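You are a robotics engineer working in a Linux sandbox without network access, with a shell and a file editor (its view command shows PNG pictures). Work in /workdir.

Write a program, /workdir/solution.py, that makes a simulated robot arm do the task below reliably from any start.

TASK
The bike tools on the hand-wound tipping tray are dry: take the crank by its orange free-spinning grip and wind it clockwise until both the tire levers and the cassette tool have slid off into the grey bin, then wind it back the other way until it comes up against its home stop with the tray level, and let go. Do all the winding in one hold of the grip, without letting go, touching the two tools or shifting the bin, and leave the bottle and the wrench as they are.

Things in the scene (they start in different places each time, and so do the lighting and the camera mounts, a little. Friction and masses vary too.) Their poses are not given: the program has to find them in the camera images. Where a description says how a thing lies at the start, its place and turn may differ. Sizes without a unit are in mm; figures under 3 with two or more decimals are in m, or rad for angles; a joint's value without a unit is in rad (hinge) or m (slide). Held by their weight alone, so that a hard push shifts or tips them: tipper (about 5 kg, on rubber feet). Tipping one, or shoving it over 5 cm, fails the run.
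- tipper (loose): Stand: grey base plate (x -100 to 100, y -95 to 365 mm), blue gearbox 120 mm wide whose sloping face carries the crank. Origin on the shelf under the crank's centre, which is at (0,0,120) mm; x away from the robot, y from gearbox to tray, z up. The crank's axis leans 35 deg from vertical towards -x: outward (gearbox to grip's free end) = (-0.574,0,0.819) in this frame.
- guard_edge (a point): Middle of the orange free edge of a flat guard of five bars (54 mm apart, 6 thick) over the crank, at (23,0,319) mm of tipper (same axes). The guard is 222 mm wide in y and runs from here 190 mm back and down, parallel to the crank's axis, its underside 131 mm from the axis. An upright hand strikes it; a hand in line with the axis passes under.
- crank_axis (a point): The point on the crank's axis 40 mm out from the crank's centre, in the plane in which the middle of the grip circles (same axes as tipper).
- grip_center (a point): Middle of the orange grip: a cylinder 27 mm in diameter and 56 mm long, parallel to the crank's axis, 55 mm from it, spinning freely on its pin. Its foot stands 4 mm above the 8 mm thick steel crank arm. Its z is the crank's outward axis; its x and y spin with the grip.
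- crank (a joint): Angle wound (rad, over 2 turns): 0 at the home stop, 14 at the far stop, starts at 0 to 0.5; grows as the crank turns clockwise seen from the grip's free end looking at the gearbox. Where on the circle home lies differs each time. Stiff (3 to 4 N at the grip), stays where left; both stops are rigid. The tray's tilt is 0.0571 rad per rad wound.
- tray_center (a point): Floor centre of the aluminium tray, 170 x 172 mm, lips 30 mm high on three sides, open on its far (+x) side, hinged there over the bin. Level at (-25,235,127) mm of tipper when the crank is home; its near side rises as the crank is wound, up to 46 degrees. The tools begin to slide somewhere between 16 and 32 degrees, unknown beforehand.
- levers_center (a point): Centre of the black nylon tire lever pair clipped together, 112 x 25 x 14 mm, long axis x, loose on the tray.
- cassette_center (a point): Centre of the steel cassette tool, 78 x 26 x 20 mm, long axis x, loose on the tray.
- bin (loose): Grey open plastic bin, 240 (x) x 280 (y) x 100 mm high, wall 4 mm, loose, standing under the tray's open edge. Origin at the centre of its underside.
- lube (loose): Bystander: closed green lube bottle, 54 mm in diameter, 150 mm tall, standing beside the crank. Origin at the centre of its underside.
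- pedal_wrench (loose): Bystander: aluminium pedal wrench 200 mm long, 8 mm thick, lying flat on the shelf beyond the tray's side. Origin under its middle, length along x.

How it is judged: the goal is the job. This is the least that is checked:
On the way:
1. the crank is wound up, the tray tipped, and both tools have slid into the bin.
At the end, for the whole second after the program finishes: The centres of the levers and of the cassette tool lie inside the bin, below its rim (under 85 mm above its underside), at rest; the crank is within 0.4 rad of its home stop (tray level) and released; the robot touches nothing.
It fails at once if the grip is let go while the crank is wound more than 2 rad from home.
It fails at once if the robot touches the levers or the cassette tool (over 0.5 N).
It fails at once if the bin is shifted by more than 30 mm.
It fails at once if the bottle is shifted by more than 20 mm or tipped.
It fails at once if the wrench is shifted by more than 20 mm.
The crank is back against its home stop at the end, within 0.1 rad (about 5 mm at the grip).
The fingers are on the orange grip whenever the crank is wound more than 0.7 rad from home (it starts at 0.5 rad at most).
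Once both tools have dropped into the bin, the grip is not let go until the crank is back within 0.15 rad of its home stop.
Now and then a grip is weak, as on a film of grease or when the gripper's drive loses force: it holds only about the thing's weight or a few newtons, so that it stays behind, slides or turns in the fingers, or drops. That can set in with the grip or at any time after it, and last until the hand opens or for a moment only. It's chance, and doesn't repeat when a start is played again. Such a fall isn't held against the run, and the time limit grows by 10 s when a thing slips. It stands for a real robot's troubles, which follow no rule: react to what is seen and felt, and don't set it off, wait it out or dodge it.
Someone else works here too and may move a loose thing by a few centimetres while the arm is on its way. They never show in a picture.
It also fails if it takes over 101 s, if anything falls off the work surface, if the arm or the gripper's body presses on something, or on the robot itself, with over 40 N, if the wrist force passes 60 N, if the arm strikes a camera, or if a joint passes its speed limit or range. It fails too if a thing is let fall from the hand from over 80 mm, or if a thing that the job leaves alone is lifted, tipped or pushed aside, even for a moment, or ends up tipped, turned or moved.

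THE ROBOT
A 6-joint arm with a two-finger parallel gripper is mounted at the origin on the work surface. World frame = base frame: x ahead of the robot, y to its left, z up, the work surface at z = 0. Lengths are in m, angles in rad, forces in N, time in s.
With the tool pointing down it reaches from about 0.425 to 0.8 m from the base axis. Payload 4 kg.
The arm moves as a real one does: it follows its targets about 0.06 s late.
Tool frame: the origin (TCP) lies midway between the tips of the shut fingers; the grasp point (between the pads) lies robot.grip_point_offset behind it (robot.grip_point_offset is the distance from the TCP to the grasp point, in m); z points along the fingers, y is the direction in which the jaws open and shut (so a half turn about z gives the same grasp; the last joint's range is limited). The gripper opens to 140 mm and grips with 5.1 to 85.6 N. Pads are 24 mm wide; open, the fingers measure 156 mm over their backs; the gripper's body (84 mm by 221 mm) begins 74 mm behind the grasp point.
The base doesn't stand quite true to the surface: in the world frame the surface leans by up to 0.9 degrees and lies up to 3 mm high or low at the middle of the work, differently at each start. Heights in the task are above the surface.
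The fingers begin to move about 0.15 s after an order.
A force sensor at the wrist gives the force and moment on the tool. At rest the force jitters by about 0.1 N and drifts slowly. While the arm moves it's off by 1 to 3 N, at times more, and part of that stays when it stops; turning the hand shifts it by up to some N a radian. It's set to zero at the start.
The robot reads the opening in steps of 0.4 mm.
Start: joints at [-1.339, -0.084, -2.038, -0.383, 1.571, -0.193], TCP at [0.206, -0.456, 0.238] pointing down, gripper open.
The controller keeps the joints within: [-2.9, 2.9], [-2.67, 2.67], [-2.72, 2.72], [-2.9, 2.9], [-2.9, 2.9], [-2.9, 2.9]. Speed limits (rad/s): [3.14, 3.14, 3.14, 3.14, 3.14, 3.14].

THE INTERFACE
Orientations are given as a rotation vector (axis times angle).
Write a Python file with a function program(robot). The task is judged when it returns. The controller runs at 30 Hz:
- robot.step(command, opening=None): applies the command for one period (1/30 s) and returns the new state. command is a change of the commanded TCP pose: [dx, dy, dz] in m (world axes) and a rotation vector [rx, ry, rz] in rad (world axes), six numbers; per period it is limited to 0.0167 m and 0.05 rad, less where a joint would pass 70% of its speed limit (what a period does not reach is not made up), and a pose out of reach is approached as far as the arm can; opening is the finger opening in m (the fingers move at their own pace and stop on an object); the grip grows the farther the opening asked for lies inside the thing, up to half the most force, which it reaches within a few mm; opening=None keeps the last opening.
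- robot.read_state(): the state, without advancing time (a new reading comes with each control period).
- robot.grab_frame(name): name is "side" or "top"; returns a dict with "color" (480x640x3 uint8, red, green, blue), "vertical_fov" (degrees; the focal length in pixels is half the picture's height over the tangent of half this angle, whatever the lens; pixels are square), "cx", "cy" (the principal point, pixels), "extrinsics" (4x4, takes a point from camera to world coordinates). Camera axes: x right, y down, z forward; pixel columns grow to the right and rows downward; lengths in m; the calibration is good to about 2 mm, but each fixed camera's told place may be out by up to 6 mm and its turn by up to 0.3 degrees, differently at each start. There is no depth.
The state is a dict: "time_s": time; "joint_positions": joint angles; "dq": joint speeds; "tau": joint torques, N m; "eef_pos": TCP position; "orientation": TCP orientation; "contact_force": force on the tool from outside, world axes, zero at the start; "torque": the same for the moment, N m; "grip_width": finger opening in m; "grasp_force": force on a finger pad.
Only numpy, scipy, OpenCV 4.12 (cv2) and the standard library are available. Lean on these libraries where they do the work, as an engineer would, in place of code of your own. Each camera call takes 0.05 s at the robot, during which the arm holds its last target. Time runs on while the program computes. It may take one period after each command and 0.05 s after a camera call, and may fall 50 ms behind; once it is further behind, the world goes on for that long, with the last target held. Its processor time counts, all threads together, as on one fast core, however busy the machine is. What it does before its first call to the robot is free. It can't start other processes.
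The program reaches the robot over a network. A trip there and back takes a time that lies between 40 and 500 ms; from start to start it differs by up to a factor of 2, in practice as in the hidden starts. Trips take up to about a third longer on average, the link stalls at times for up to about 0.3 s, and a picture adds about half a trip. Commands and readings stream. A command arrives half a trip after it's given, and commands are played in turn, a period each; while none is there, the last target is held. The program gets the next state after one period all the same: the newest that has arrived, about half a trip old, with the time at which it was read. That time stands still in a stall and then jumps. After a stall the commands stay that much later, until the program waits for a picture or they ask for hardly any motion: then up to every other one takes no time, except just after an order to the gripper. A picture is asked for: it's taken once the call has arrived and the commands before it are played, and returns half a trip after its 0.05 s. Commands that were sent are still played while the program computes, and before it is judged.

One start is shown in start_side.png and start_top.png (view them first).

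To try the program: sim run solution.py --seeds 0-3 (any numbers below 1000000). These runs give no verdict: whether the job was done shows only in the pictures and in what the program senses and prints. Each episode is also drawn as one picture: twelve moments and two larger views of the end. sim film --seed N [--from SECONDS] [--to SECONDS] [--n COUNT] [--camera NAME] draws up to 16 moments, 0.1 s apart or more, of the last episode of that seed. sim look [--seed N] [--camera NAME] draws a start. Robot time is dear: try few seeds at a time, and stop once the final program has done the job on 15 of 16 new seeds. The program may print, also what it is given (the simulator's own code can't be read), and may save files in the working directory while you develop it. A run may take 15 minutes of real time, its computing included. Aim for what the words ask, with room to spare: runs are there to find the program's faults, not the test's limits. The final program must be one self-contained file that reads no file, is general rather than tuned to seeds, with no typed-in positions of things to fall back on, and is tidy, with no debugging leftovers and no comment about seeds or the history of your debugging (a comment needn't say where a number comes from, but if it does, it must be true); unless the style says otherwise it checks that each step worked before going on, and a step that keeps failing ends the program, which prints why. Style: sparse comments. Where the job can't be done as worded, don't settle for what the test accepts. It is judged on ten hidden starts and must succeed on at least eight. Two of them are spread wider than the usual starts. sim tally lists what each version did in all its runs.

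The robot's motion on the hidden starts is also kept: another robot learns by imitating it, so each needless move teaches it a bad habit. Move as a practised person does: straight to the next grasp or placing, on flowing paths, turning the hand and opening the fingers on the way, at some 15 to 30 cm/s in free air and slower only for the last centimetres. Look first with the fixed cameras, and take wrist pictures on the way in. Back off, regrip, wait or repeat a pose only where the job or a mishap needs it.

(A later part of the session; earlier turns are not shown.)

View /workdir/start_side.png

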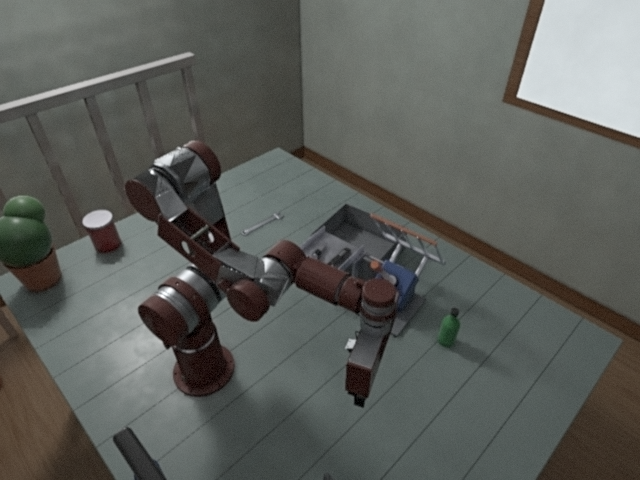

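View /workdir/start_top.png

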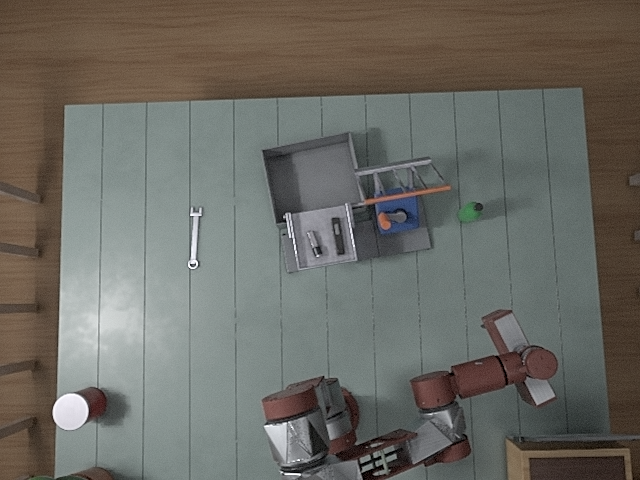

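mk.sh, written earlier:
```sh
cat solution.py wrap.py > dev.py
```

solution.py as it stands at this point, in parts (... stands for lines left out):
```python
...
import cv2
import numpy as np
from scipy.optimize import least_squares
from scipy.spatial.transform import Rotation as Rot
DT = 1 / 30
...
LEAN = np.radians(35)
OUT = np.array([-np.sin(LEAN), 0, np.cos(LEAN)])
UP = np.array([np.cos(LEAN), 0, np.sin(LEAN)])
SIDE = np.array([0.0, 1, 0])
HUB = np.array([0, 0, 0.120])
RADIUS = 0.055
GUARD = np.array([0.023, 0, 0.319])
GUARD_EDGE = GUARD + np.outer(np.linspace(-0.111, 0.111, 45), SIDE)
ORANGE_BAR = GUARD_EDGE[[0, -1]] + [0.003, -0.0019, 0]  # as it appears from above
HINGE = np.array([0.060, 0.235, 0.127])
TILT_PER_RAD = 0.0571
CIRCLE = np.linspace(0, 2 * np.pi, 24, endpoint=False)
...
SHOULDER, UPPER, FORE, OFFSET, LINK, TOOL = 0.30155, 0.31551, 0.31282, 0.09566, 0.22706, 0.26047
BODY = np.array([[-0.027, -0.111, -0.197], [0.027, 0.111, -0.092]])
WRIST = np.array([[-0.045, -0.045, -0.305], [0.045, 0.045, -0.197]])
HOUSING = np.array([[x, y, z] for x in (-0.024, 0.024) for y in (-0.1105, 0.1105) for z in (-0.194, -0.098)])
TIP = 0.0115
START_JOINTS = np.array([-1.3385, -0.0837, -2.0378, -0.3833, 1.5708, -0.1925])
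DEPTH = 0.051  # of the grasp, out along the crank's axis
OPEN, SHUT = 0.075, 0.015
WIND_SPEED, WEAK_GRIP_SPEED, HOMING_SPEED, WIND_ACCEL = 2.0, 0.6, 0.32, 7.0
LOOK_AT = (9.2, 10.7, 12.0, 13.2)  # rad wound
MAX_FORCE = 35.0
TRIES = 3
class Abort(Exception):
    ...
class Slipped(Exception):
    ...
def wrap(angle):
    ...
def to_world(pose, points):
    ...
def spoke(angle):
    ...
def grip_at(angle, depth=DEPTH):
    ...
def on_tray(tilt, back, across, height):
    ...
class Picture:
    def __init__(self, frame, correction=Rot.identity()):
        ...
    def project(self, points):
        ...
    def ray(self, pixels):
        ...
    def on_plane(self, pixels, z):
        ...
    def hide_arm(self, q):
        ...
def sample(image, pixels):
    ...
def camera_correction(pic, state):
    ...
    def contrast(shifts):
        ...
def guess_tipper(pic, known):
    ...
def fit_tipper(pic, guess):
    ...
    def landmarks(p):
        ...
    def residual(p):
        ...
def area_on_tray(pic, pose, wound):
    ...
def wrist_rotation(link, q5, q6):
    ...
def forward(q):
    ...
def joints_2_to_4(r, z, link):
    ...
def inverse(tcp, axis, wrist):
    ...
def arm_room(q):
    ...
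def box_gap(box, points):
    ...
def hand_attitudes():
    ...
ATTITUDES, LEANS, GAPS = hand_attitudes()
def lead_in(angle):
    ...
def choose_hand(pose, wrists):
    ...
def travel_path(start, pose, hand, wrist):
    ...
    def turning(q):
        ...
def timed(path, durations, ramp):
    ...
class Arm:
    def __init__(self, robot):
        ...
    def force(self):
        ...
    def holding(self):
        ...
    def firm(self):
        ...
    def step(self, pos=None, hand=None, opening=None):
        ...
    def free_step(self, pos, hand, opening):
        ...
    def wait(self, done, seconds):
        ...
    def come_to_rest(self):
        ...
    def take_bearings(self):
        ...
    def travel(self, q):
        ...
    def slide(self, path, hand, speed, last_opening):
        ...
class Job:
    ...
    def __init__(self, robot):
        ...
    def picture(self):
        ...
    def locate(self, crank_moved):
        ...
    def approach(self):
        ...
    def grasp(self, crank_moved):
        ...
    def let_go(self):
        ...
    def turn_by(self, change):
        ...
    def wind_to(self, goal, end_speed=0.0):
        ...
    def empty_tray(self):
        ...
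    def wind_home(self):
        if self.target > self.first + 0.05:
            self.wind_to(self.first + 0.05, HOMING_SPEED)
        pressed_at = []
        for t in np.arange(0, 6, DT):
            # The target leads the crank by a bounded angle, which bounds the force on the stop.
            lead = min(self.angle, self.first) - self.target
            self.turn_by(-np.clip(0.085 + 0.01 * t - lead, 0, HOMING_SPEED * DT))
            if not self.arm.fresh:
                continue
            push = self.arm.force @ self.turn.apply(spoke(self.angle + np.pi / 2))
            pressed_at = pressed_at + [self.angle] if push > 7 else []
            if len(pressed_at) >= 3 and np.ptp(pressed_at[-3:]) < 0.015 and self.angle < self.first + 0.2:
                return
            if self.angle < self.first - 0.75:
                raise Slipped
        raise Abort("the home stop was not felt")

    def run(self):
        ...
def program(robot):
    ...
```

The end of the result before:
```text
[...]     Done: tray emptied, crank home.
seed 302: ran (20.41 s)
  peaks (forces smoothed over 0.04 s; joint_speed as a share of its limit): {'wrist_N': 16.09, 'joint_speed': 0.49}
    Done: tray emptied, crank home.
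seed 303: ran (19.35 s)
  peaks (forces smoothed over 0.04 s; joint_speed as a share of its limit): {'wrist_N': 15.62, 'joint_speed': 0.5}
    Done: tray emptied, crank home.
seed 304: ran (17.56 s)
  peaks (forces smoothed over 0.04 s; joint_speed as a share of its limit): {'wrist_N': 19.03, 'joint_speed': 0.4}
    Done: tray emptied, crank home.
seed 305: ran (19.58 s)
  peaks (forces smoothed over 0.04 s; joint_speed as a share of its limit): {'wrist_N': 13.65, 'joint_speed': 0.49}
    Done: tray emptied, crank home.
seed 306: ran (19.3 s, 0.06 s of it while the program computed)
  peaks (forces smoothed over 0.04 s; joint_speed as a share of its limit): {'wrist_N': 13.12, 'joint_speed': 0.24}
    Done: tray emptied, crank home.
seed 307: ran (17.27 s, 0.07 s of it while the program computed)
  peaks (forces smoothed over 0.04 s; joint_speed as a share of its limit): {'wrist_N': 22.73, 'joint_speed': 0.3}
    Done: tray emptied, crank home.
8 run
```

```bash
cd /workdir; (for s in 242 237 222 205; do sim run solution.py --seeds $s; done; sim run solution.py --seeds 308-311) | tee f2.txt | grep -v "drawn\|printed"; python - <<'E'
import re,cv2,numpy as np
T=[]
for s,f in re.findall(r'seed (\d+) drawn, picture: (\S+)',open('f1.txt').read()+open('f2.txt').read()):
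    z=cv2.resize(cv2.imread(f)[675+90:675+330,170:490],None,fx=1.55,fy=1.55,interpolation=cv2.INTER_CUBIC);cv2.putText(z,s,(5,25),0,.8,(0,255,255),2);T.append(z)
cv2.imwrite('z.png',np.vstack([np.hstack(T[k:k+4]) for k in range(0,16,4)]))
E
sim tally | tail -3
```

View /workdir/z.png

```text
seed 242: ran (19.82 s)
  peaks (forces smoothed over 0.04 s; joint_speed as a share of its limit): {'wrist_N': 13.85, 'joint_speed': 0.51}
    Done: tray emptied, crank home.
1 run
seed 237: ran (18.17 s)
  peaks (forces smoothed over 0.04 s; joint_speed as a share of its limit): {'wrist_N': 19.2, 'joint_speed': 0.41}
    Done: tray emptied, crank home.
1 run
seed 222: ran (20.03 s)
  peaks (forces smoothed over 0.04 s; joint_speed as a share of its limit): {'wrist_N': 22.52, 'joint_speed': 0.49}
    Done: tray emptied, crank home.
1 run
seed 205: ran (19.89 s)
  peaks (forces smoothed over 0.04 s; joint_speed as a share of its limit): {'wrist_N': 13.08, 'joint_speed': 0.45}
    Done: tray emptied, crank home.
1 run
seed 308: ran (17.46 s)
  peaks (forces smoothed over 0.04 s; joint_speed as a share of its limit): {'wrist_N': 16.78, 'joint_speed': 0.39}
    Done: tray emptied, crank home.
seed 309: ran (22.56 s)
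  peaks (forces smoothed over 0.04 s; joint_speed as a share of its limit): {'wrist_N': 27.38, 'joint_speed': 0.22}
    Stopped: the home stop was not felt.
seed 310: ran (17.37 s)
  peaks (forces smoothed over 0.04 s; joint_speed as a share of its limit): {'wrist_N': 18.08, 'joint_speed': 0.28}
    Done: tray emptied, crank home.
seed 311: ran (17.31 s)
  peaks (forces smoothed over 0.04 s; joint_speed as a share of its limit): {'wrist_N': 23.87, 'joint_speed': 0.24}
    Done: tray emptied, crank home.
4 run
version 9, dev2.py: 2 runs, on seeds 21,25; peak wrist force 28 N, highest fall 62 mm, largest shift of a thing to be left alone 0 mm
version 10, dev.py: 2 runs, on seeds 9,25; peak wrist force 21 N, highest fall 63 mm, largest shift of a thing to be left alone 0 mm
version 11, solution.py as it stands: 16 runs, on seeds 205,222,237,242,300-311; peak wrist force 27 N, highest fall 65 mm, largest shift of a thing to be left alone 0 mm
```

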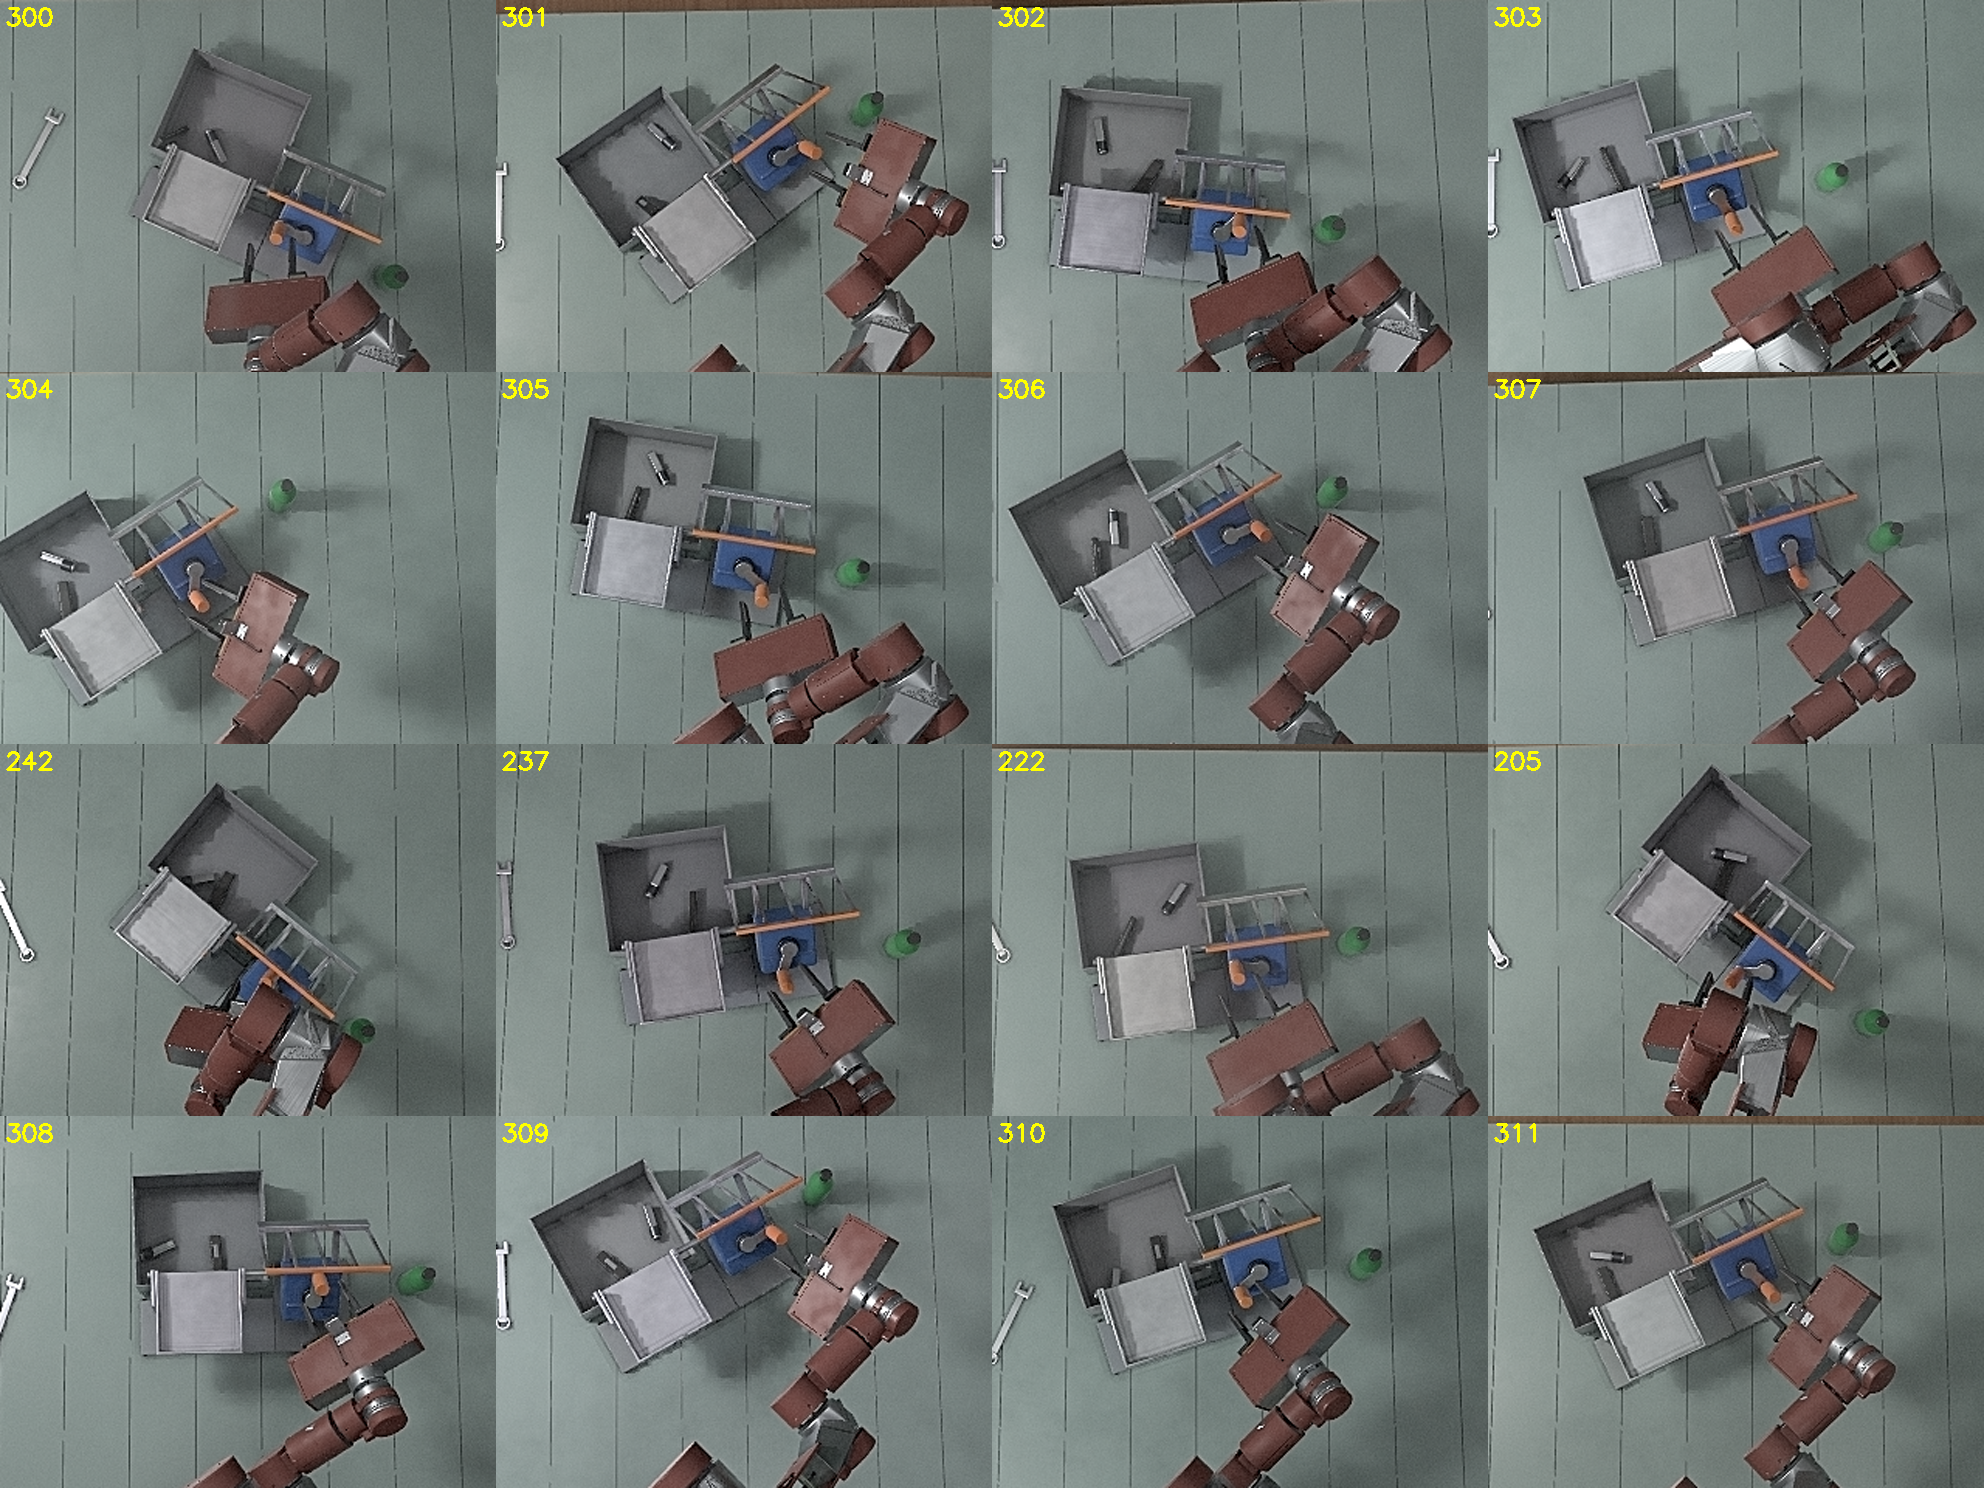

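```bash
cd /workdir; cat >> wrap.py <<'E'
_g = Job.grasp
def g(self, crank_moved):
    _g(self, crank_moved)
    DBG.setdefault('pose', self.pose.copy()); DBG.setdefault('centre', self.centre.copy()); DBG.setdefault('zero', self.arm.zero); DBG['corr'] = self.correction
Job.grasp = g
_l = Job.let_go
def l(self):
    DBG['home'] = self.pose[3]; DBG['job'] = self; print('home', self.pose[3] - self.first); _l(self)
Job.let_go = l
E
sh mk.sh; cp $(grep -oP 'seed 309 drawn, picture: \K\S+' f2.txt) f309.png; sim run dev.py --seeds 309 | tee out.txt; python pl.py $(grep -oP 'tag \K\d+' out.txt)
```

View /workdir/z.png

```text
seed 309: ran (22.82 s)
  peaks (forces smoothed over 0.04 s; joint_speed as a share of its limit): {'wrist_N': 27.38, 'joint_speed': 0.22}
  printed:
    home -0.13755702566864136
    Stopped: the home stop was not felt.
    END angle-home 0.027 shift mm [ 0.4 -0.3] 0.011
    tag 334851
seed 309 drawn, picture: /workdir/pics/film_47_309.png
1 run
```

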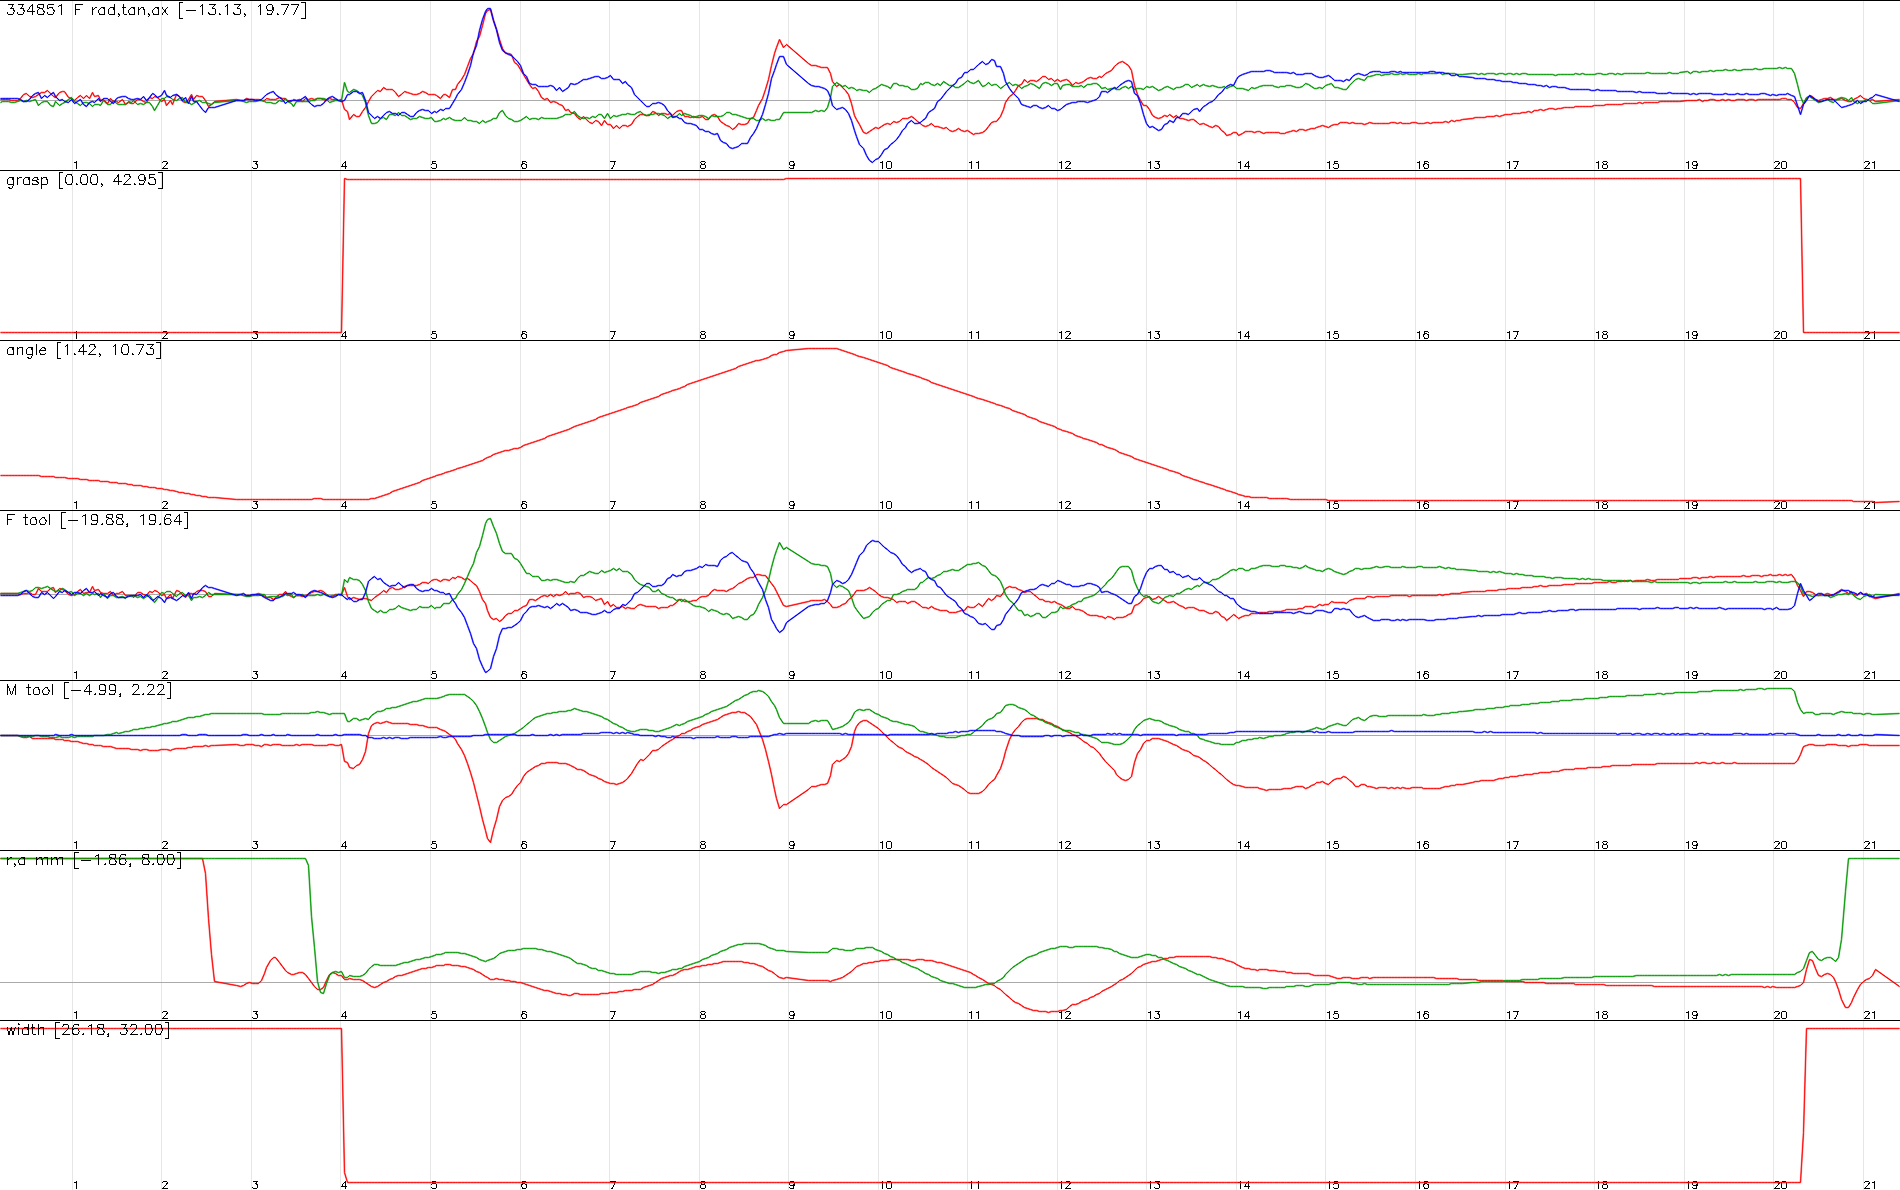

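```bash
cd /workdir; python - <<'E'
s=open('solution.py').read()
a=s.index("        pressed_at = []\n");b=s.index("            if self.angle < self.first - 0.75")
s=s[:a]+'''        # The target's lead over the crank bounds the force on the stop; it may grow slowly, as the arm can be soft.
        max_lead, pressing = 0.085, []
        for _ in range(int(8 / DT)):
            slack = max_lead - (min(self.angle, self.first) - self.target)
            if slack < HOMING_SPEED * DT:
                max_lead = min(max_lead + 0.1 * DT, 0.3)
            self.turn_by(-np.clip(slack, 0, HOMING_SPEED * DT))
            if not self.arm.fresh:
                continue
            push = self.arm.force @ self.turn.apply(spoke(self.angle + np.pi / 2))
            pressing = pressing + [self.angle] if push > 7 and self.angle < self.first + 0.2 else []
            if len(pressing) >= 3 and (np.ptp(pressing[-3:]) < 0.015 or push > 12):
                return
'''+s[b:]
open('solution.py','w').write(s)
E
sim run solution.py --seeds 309 | grep -v "drawn\|printed"; sim run solution.py --seeds 400-407 | tee f1.txt | grep -v "drawn\|printed"
```

```text
seed 309: ran (17.85 s)
  peaks (forces smoothed over 0.04 s; joint_speed as a share of its limit): {'wrist_N': 27.38, 'joint_speed': 0.22}
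    Done: tray emptied, crank home.
1 run
seed 400: ran (18.2 s, 0.05 s of it while the program computed)
  peaks (forces smoothed over 0.04 s; joint_speed as a share of its limit): {'wrist_N': 13.72, 'joint_speed': 0.29}
    Done: tray emptied, crank home.
seed 401: ran (21.52 s, 0.07 s of it while the program computed)
  peaks (forces smoothed over 0.04 s; joint_speed as a share of its limit): {'wrist_N': 19.51, 'joint_speed': 0.47}
    Done: tray emptied, crank home.
seed 402: ran (22.07 s)
  peaks (forces smoothed over 0.04 s; joint_speed as a share of its limit): {'wrist_N': 23.98, 'joint_speed': 0.51}
    Done: tray emptied, crank home.
seed 403: ran (17.82 s)
  peaks (forces smoothed over 0.04 s; joint_speed as a share of its limit): {'wrist_N': 27.38, 'joint_speed': 0.24}
    Done: tray emptied, crank home.
seed 404: ran (19.6 s)
  peaks (forces smoothed over 0.04 s; joint_speed as a share of its limit): {'wrist_N': 21.0, 'joint_speed': 0.48}
    Done: tray emptied, crank home.
seed 405: ran (16.44 s)
  peaks (forces smoothed over 0.04 s; joint_speed as a share of its limit): {'wrist_N': 20.71, 'joint_speed': 0.26}
    Done: tray emptied, crank home.
seed 406: ran (17.63 s)
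  peaks (forces smoothed over 0.04 s; joint_speed as a share of its limit): {'wrist_N': 22.93, 'joint_speed': 0.32}
    Done: tray emptied, crank home.
seed 407: ran (19.86 s)
  peaks (forces smoothed over 0.04 s; joint_speed as a share of its limit): {'wrist_N': 16.66, 'joint_speed': 0.49}
    Done: tray emptied, crank home.
8 run
```

```bash
cd /workdir; sim run solution.py --seeds 408-415 | tee f2.txt | grep -v "drawn\|printed"; python - <<'E'
import re,cv2,numpy as np
T=[]
for s,f in re.findall(r'seed (\d+) drawn, picture: (\S+)',open('f1.txt').read()+open('f2.txt').read()):
    z=cv2.resize(cv2.imread(f)[675+90:675+330,170:490],None,fx=1.55,fy=1.55,interpolation=cv2.INTER_CUBIC);cv2.putText(z,s,(5,25),0,.8,(0,255,255),2);T.append(z)
cv2.imwrite('z.png',np.vstack([np.hstack(T[k:k+4]) for k in range(0,16,4)]))
E
sim tally | tail -4; grep -n "DBG\|seed\|pickle\|open(" solution.py
```

View /workdir/z.png

```text
seed 408: ran (20.88 s, 0.07 s of it while the program computed)
  peaks (forces smoothed over 0.04 s; joint_speed as a share of its limit): {'wrist_N': 13.07, 'joint_speed': 0.48}
    Done: tray emptied, crank home.
seed 409: ran (18.78 s, 0.08 s of it while the program computed)
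  peaks (forces smoothed over 0.04 s; joint_speed as a share of its limit): {'wrist_N': 21.11, 'joint_speed': 0.6}
    Done: tray emptied, crank home.
seed 410: ran (22.25 s, 0.07 s of it while the program computed)
  peaks (forces smoothed over 0.04 s; joint_speed as a share of its limit): {'wrist_N': 21.86, 'joint_speed': 0.47}
    Done: tray emptied, crank home.
seed 411: ran (18.08 s)
  peaks (forces smoothed over 0.04 s; joint_speed as a share of its limit): {'wrist_N': 22.57, 'joint_speed': 0.31}
    Done: tray emptied, crank home.
seed 412: ran (18.05 s)
  peaks (forces smoothed over 0.04 s; joint_speed as a share of its limit): {'wrist_N': 25.16, 'joint_speed': 0.38}
    Done: tray emptied, crank home.
seed 413: ran (19.7 s)
  peaks (forces smoothed over 0.04 s; joint_speed as a share of its limit): {'wrist_N': 28.27, 'joint_speed': 0.37}
    Done: tray emptied, crank home.
seed 414: ran (19.96 s, 0.05 s of it while the program computed)
  peaks (forces smoothed over 0.04 s; joint_speed as a share of its limit): {'wrist_N': 17.49, 'joint_speed': 0.49}
    Done: tray emptied, crank home.
seed 415: ran (19.48 s)
  peaks (forces smoothed over 0.04 s; joint_speed as a share of its limit): {'wrist_N': 15.36, 'joint_speed': 0.48}
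    Done: tray emptied, crank home.
8 run
version 10, dev.py: 2 runs, on seeds 9,25; peak wrist force 21 N, highest fall 63 mm, largest shift of a thing to be left alone 0 mm
version 11, solution.py: 16 runs, on seeds 205,222,237,242,300-311; peak wrist force 27 N, highest fall 65 mm, largest shift of a thing to be left alone 0 mm
version 12, dev.py: 1 runs, on seeds 309; peak wrist force 27 N, highest fall 51 mm, largest shift of a thing to be left alone 0 mm
version 13, solution.py as it stands: 17 runs, on seeds 309,400-415; peak wrist force 28 N, highest fall 66 mm, largest shift of a thing to be left alone 0 mm
```

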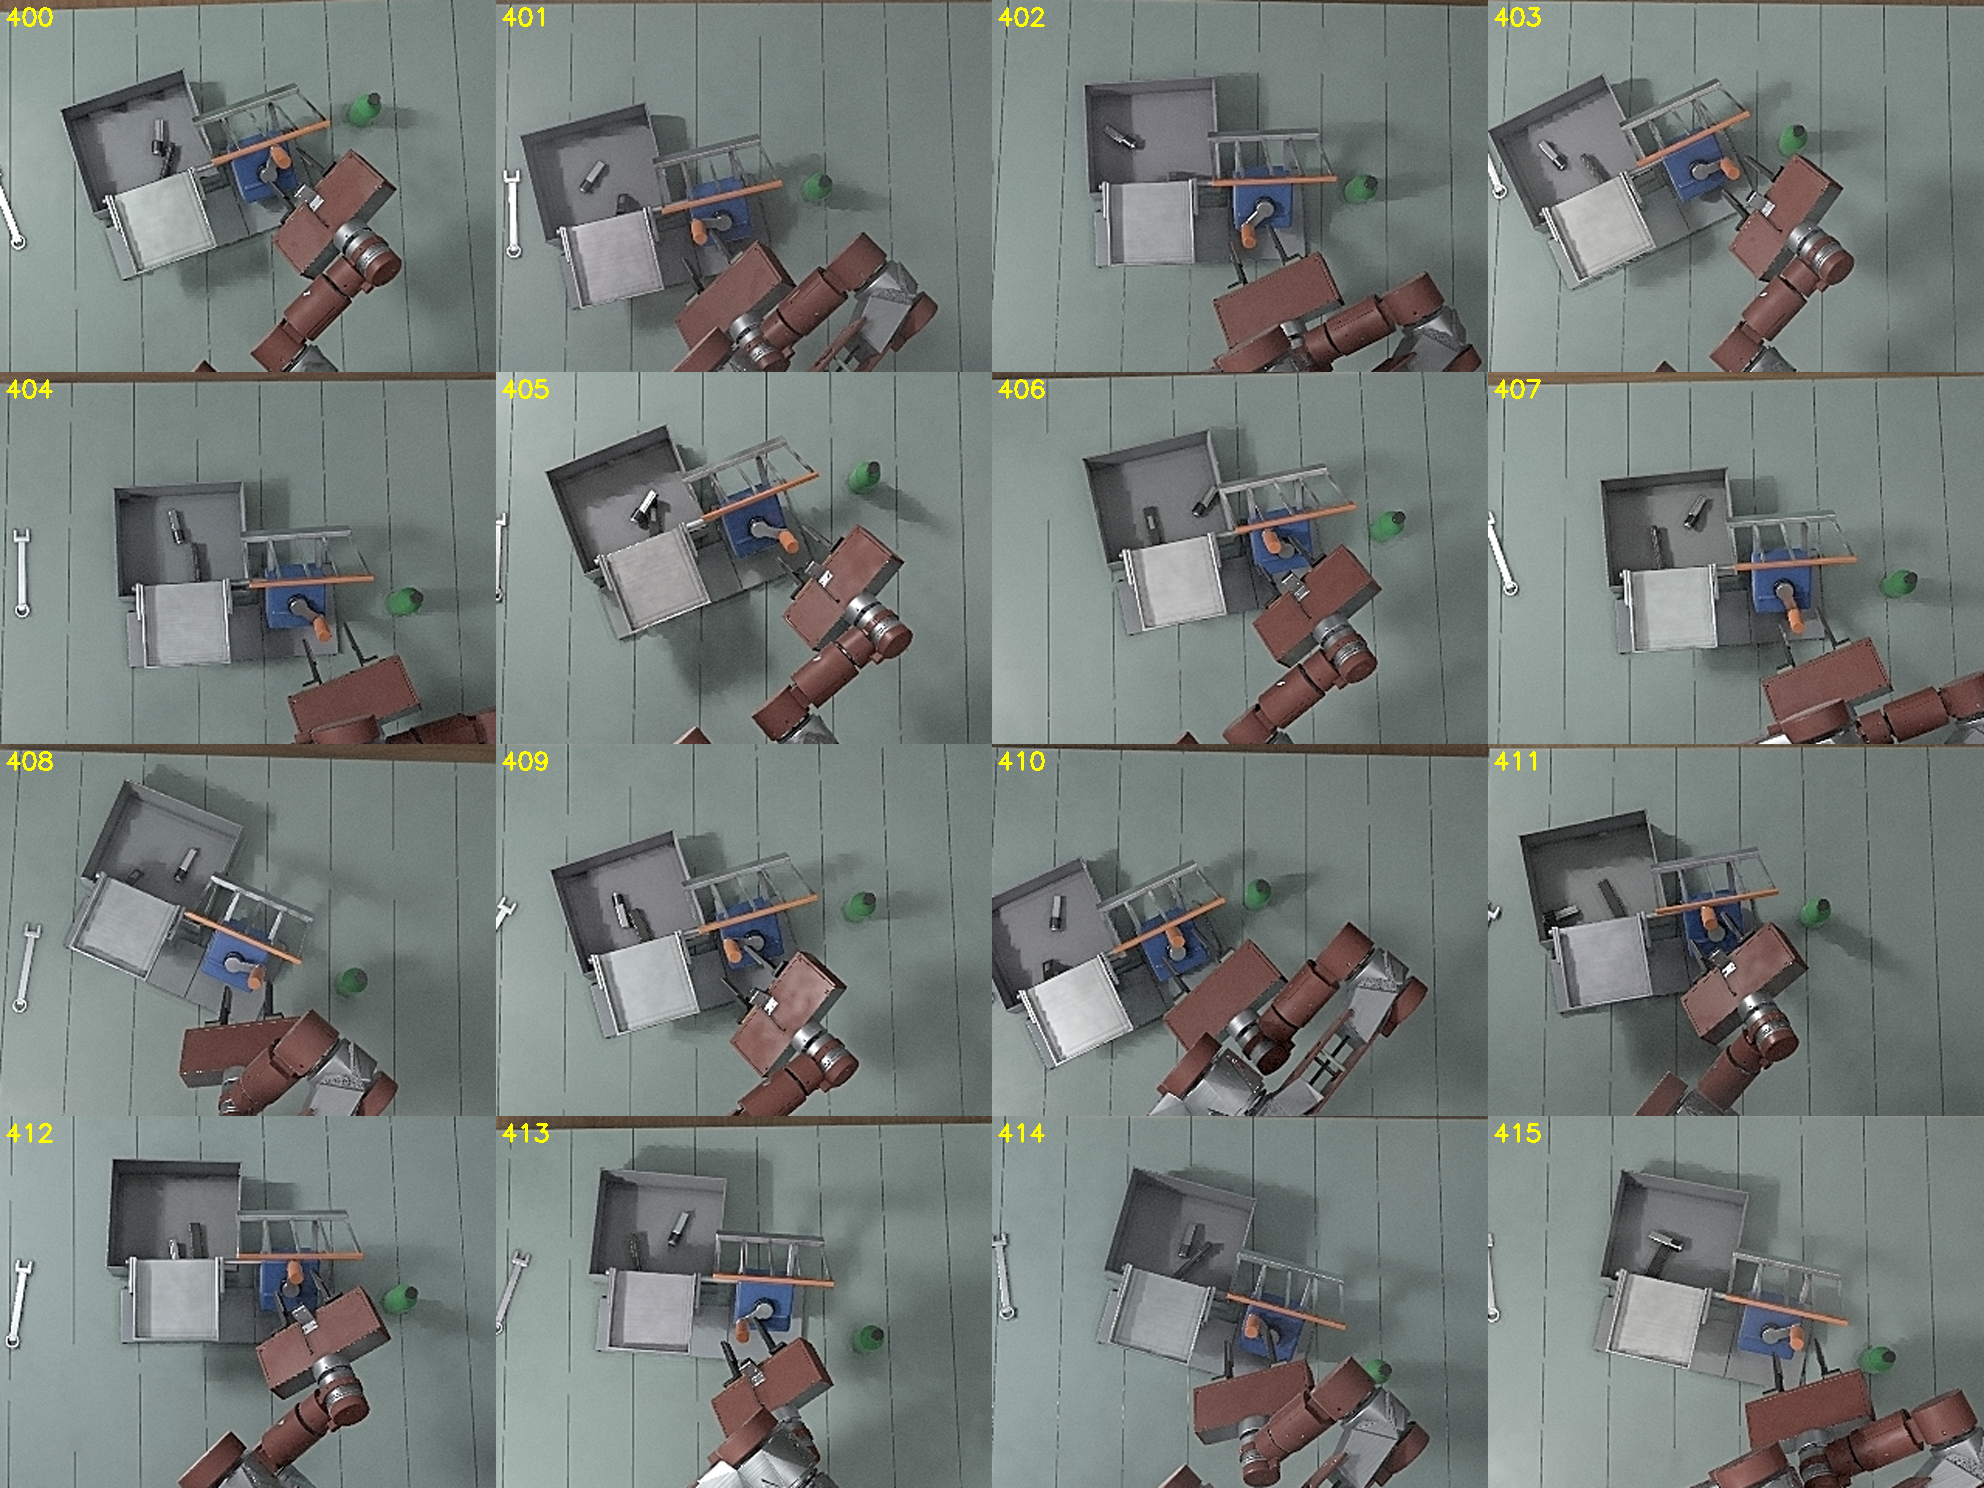

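```bash
cd /workdir; sim film --seed 402 --from 9.5 --to 13 --n 8 --camera top; sim film --seed 402 --from 9.5 --to 21 --n 4 --camera side; ls -t pics | head -2; python - <<'E'
import cv2,glob,os,re,numpy as np
f=sorted(glob.glob('pics/*'),key=os.path.getmtime)[-2:];a,b=[cv2.imread(x) for x in f];print(a.shape,b.shape)
e=cv2.imread(re.search(r'seed 402 drawn, picture: (\S+)',open('f1.txt').read())[1])
z=np.hstack([cv2.resize(e[675+120:675+250,210:340],(780,780),interpolation=2),cv2.resize(e[675+160:675+290,600+270:600+400],(780,780),interpolation=2)]);z=np.clip(z*1.7,0,255).astype('u1')
cv2.imwrite('z.png',np.vstack([z,cv2.resize(a,(1560,int(a.shape[0]*1560/a.shape[1])))]))
E
```

View /workdir/z.png

```text
picture: /workdir/pics/part_0_402.png
picture: /workdir/pics/part_1_402.png
part_1_402.png
part_0_402.png
(900, 1200, 3) (900, 1200, 3)
```

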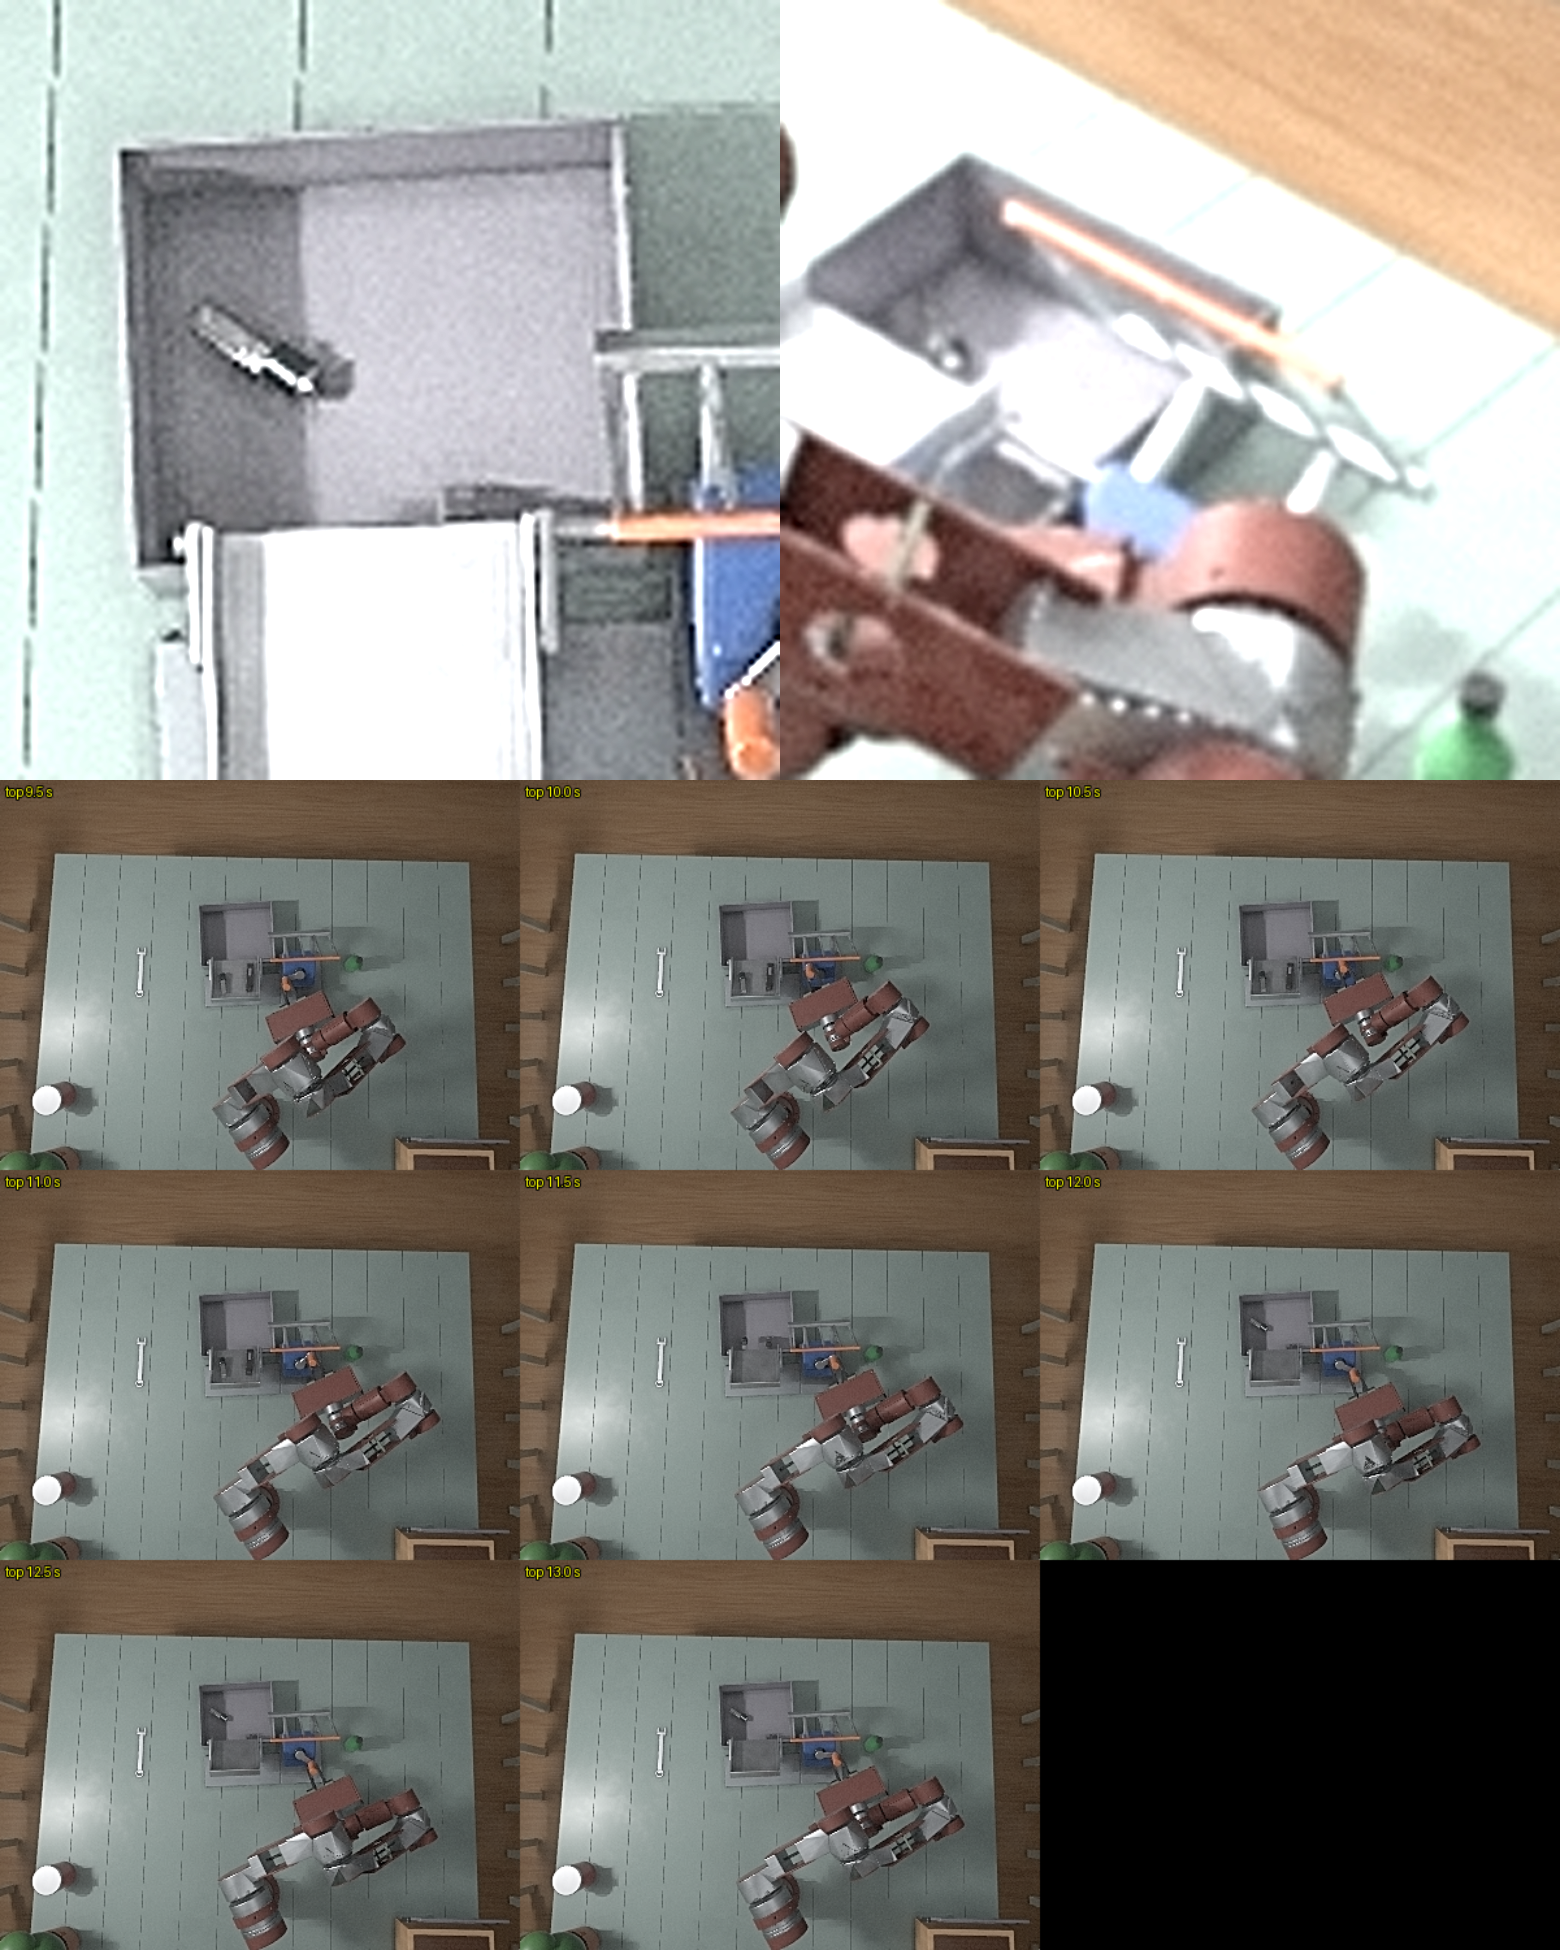

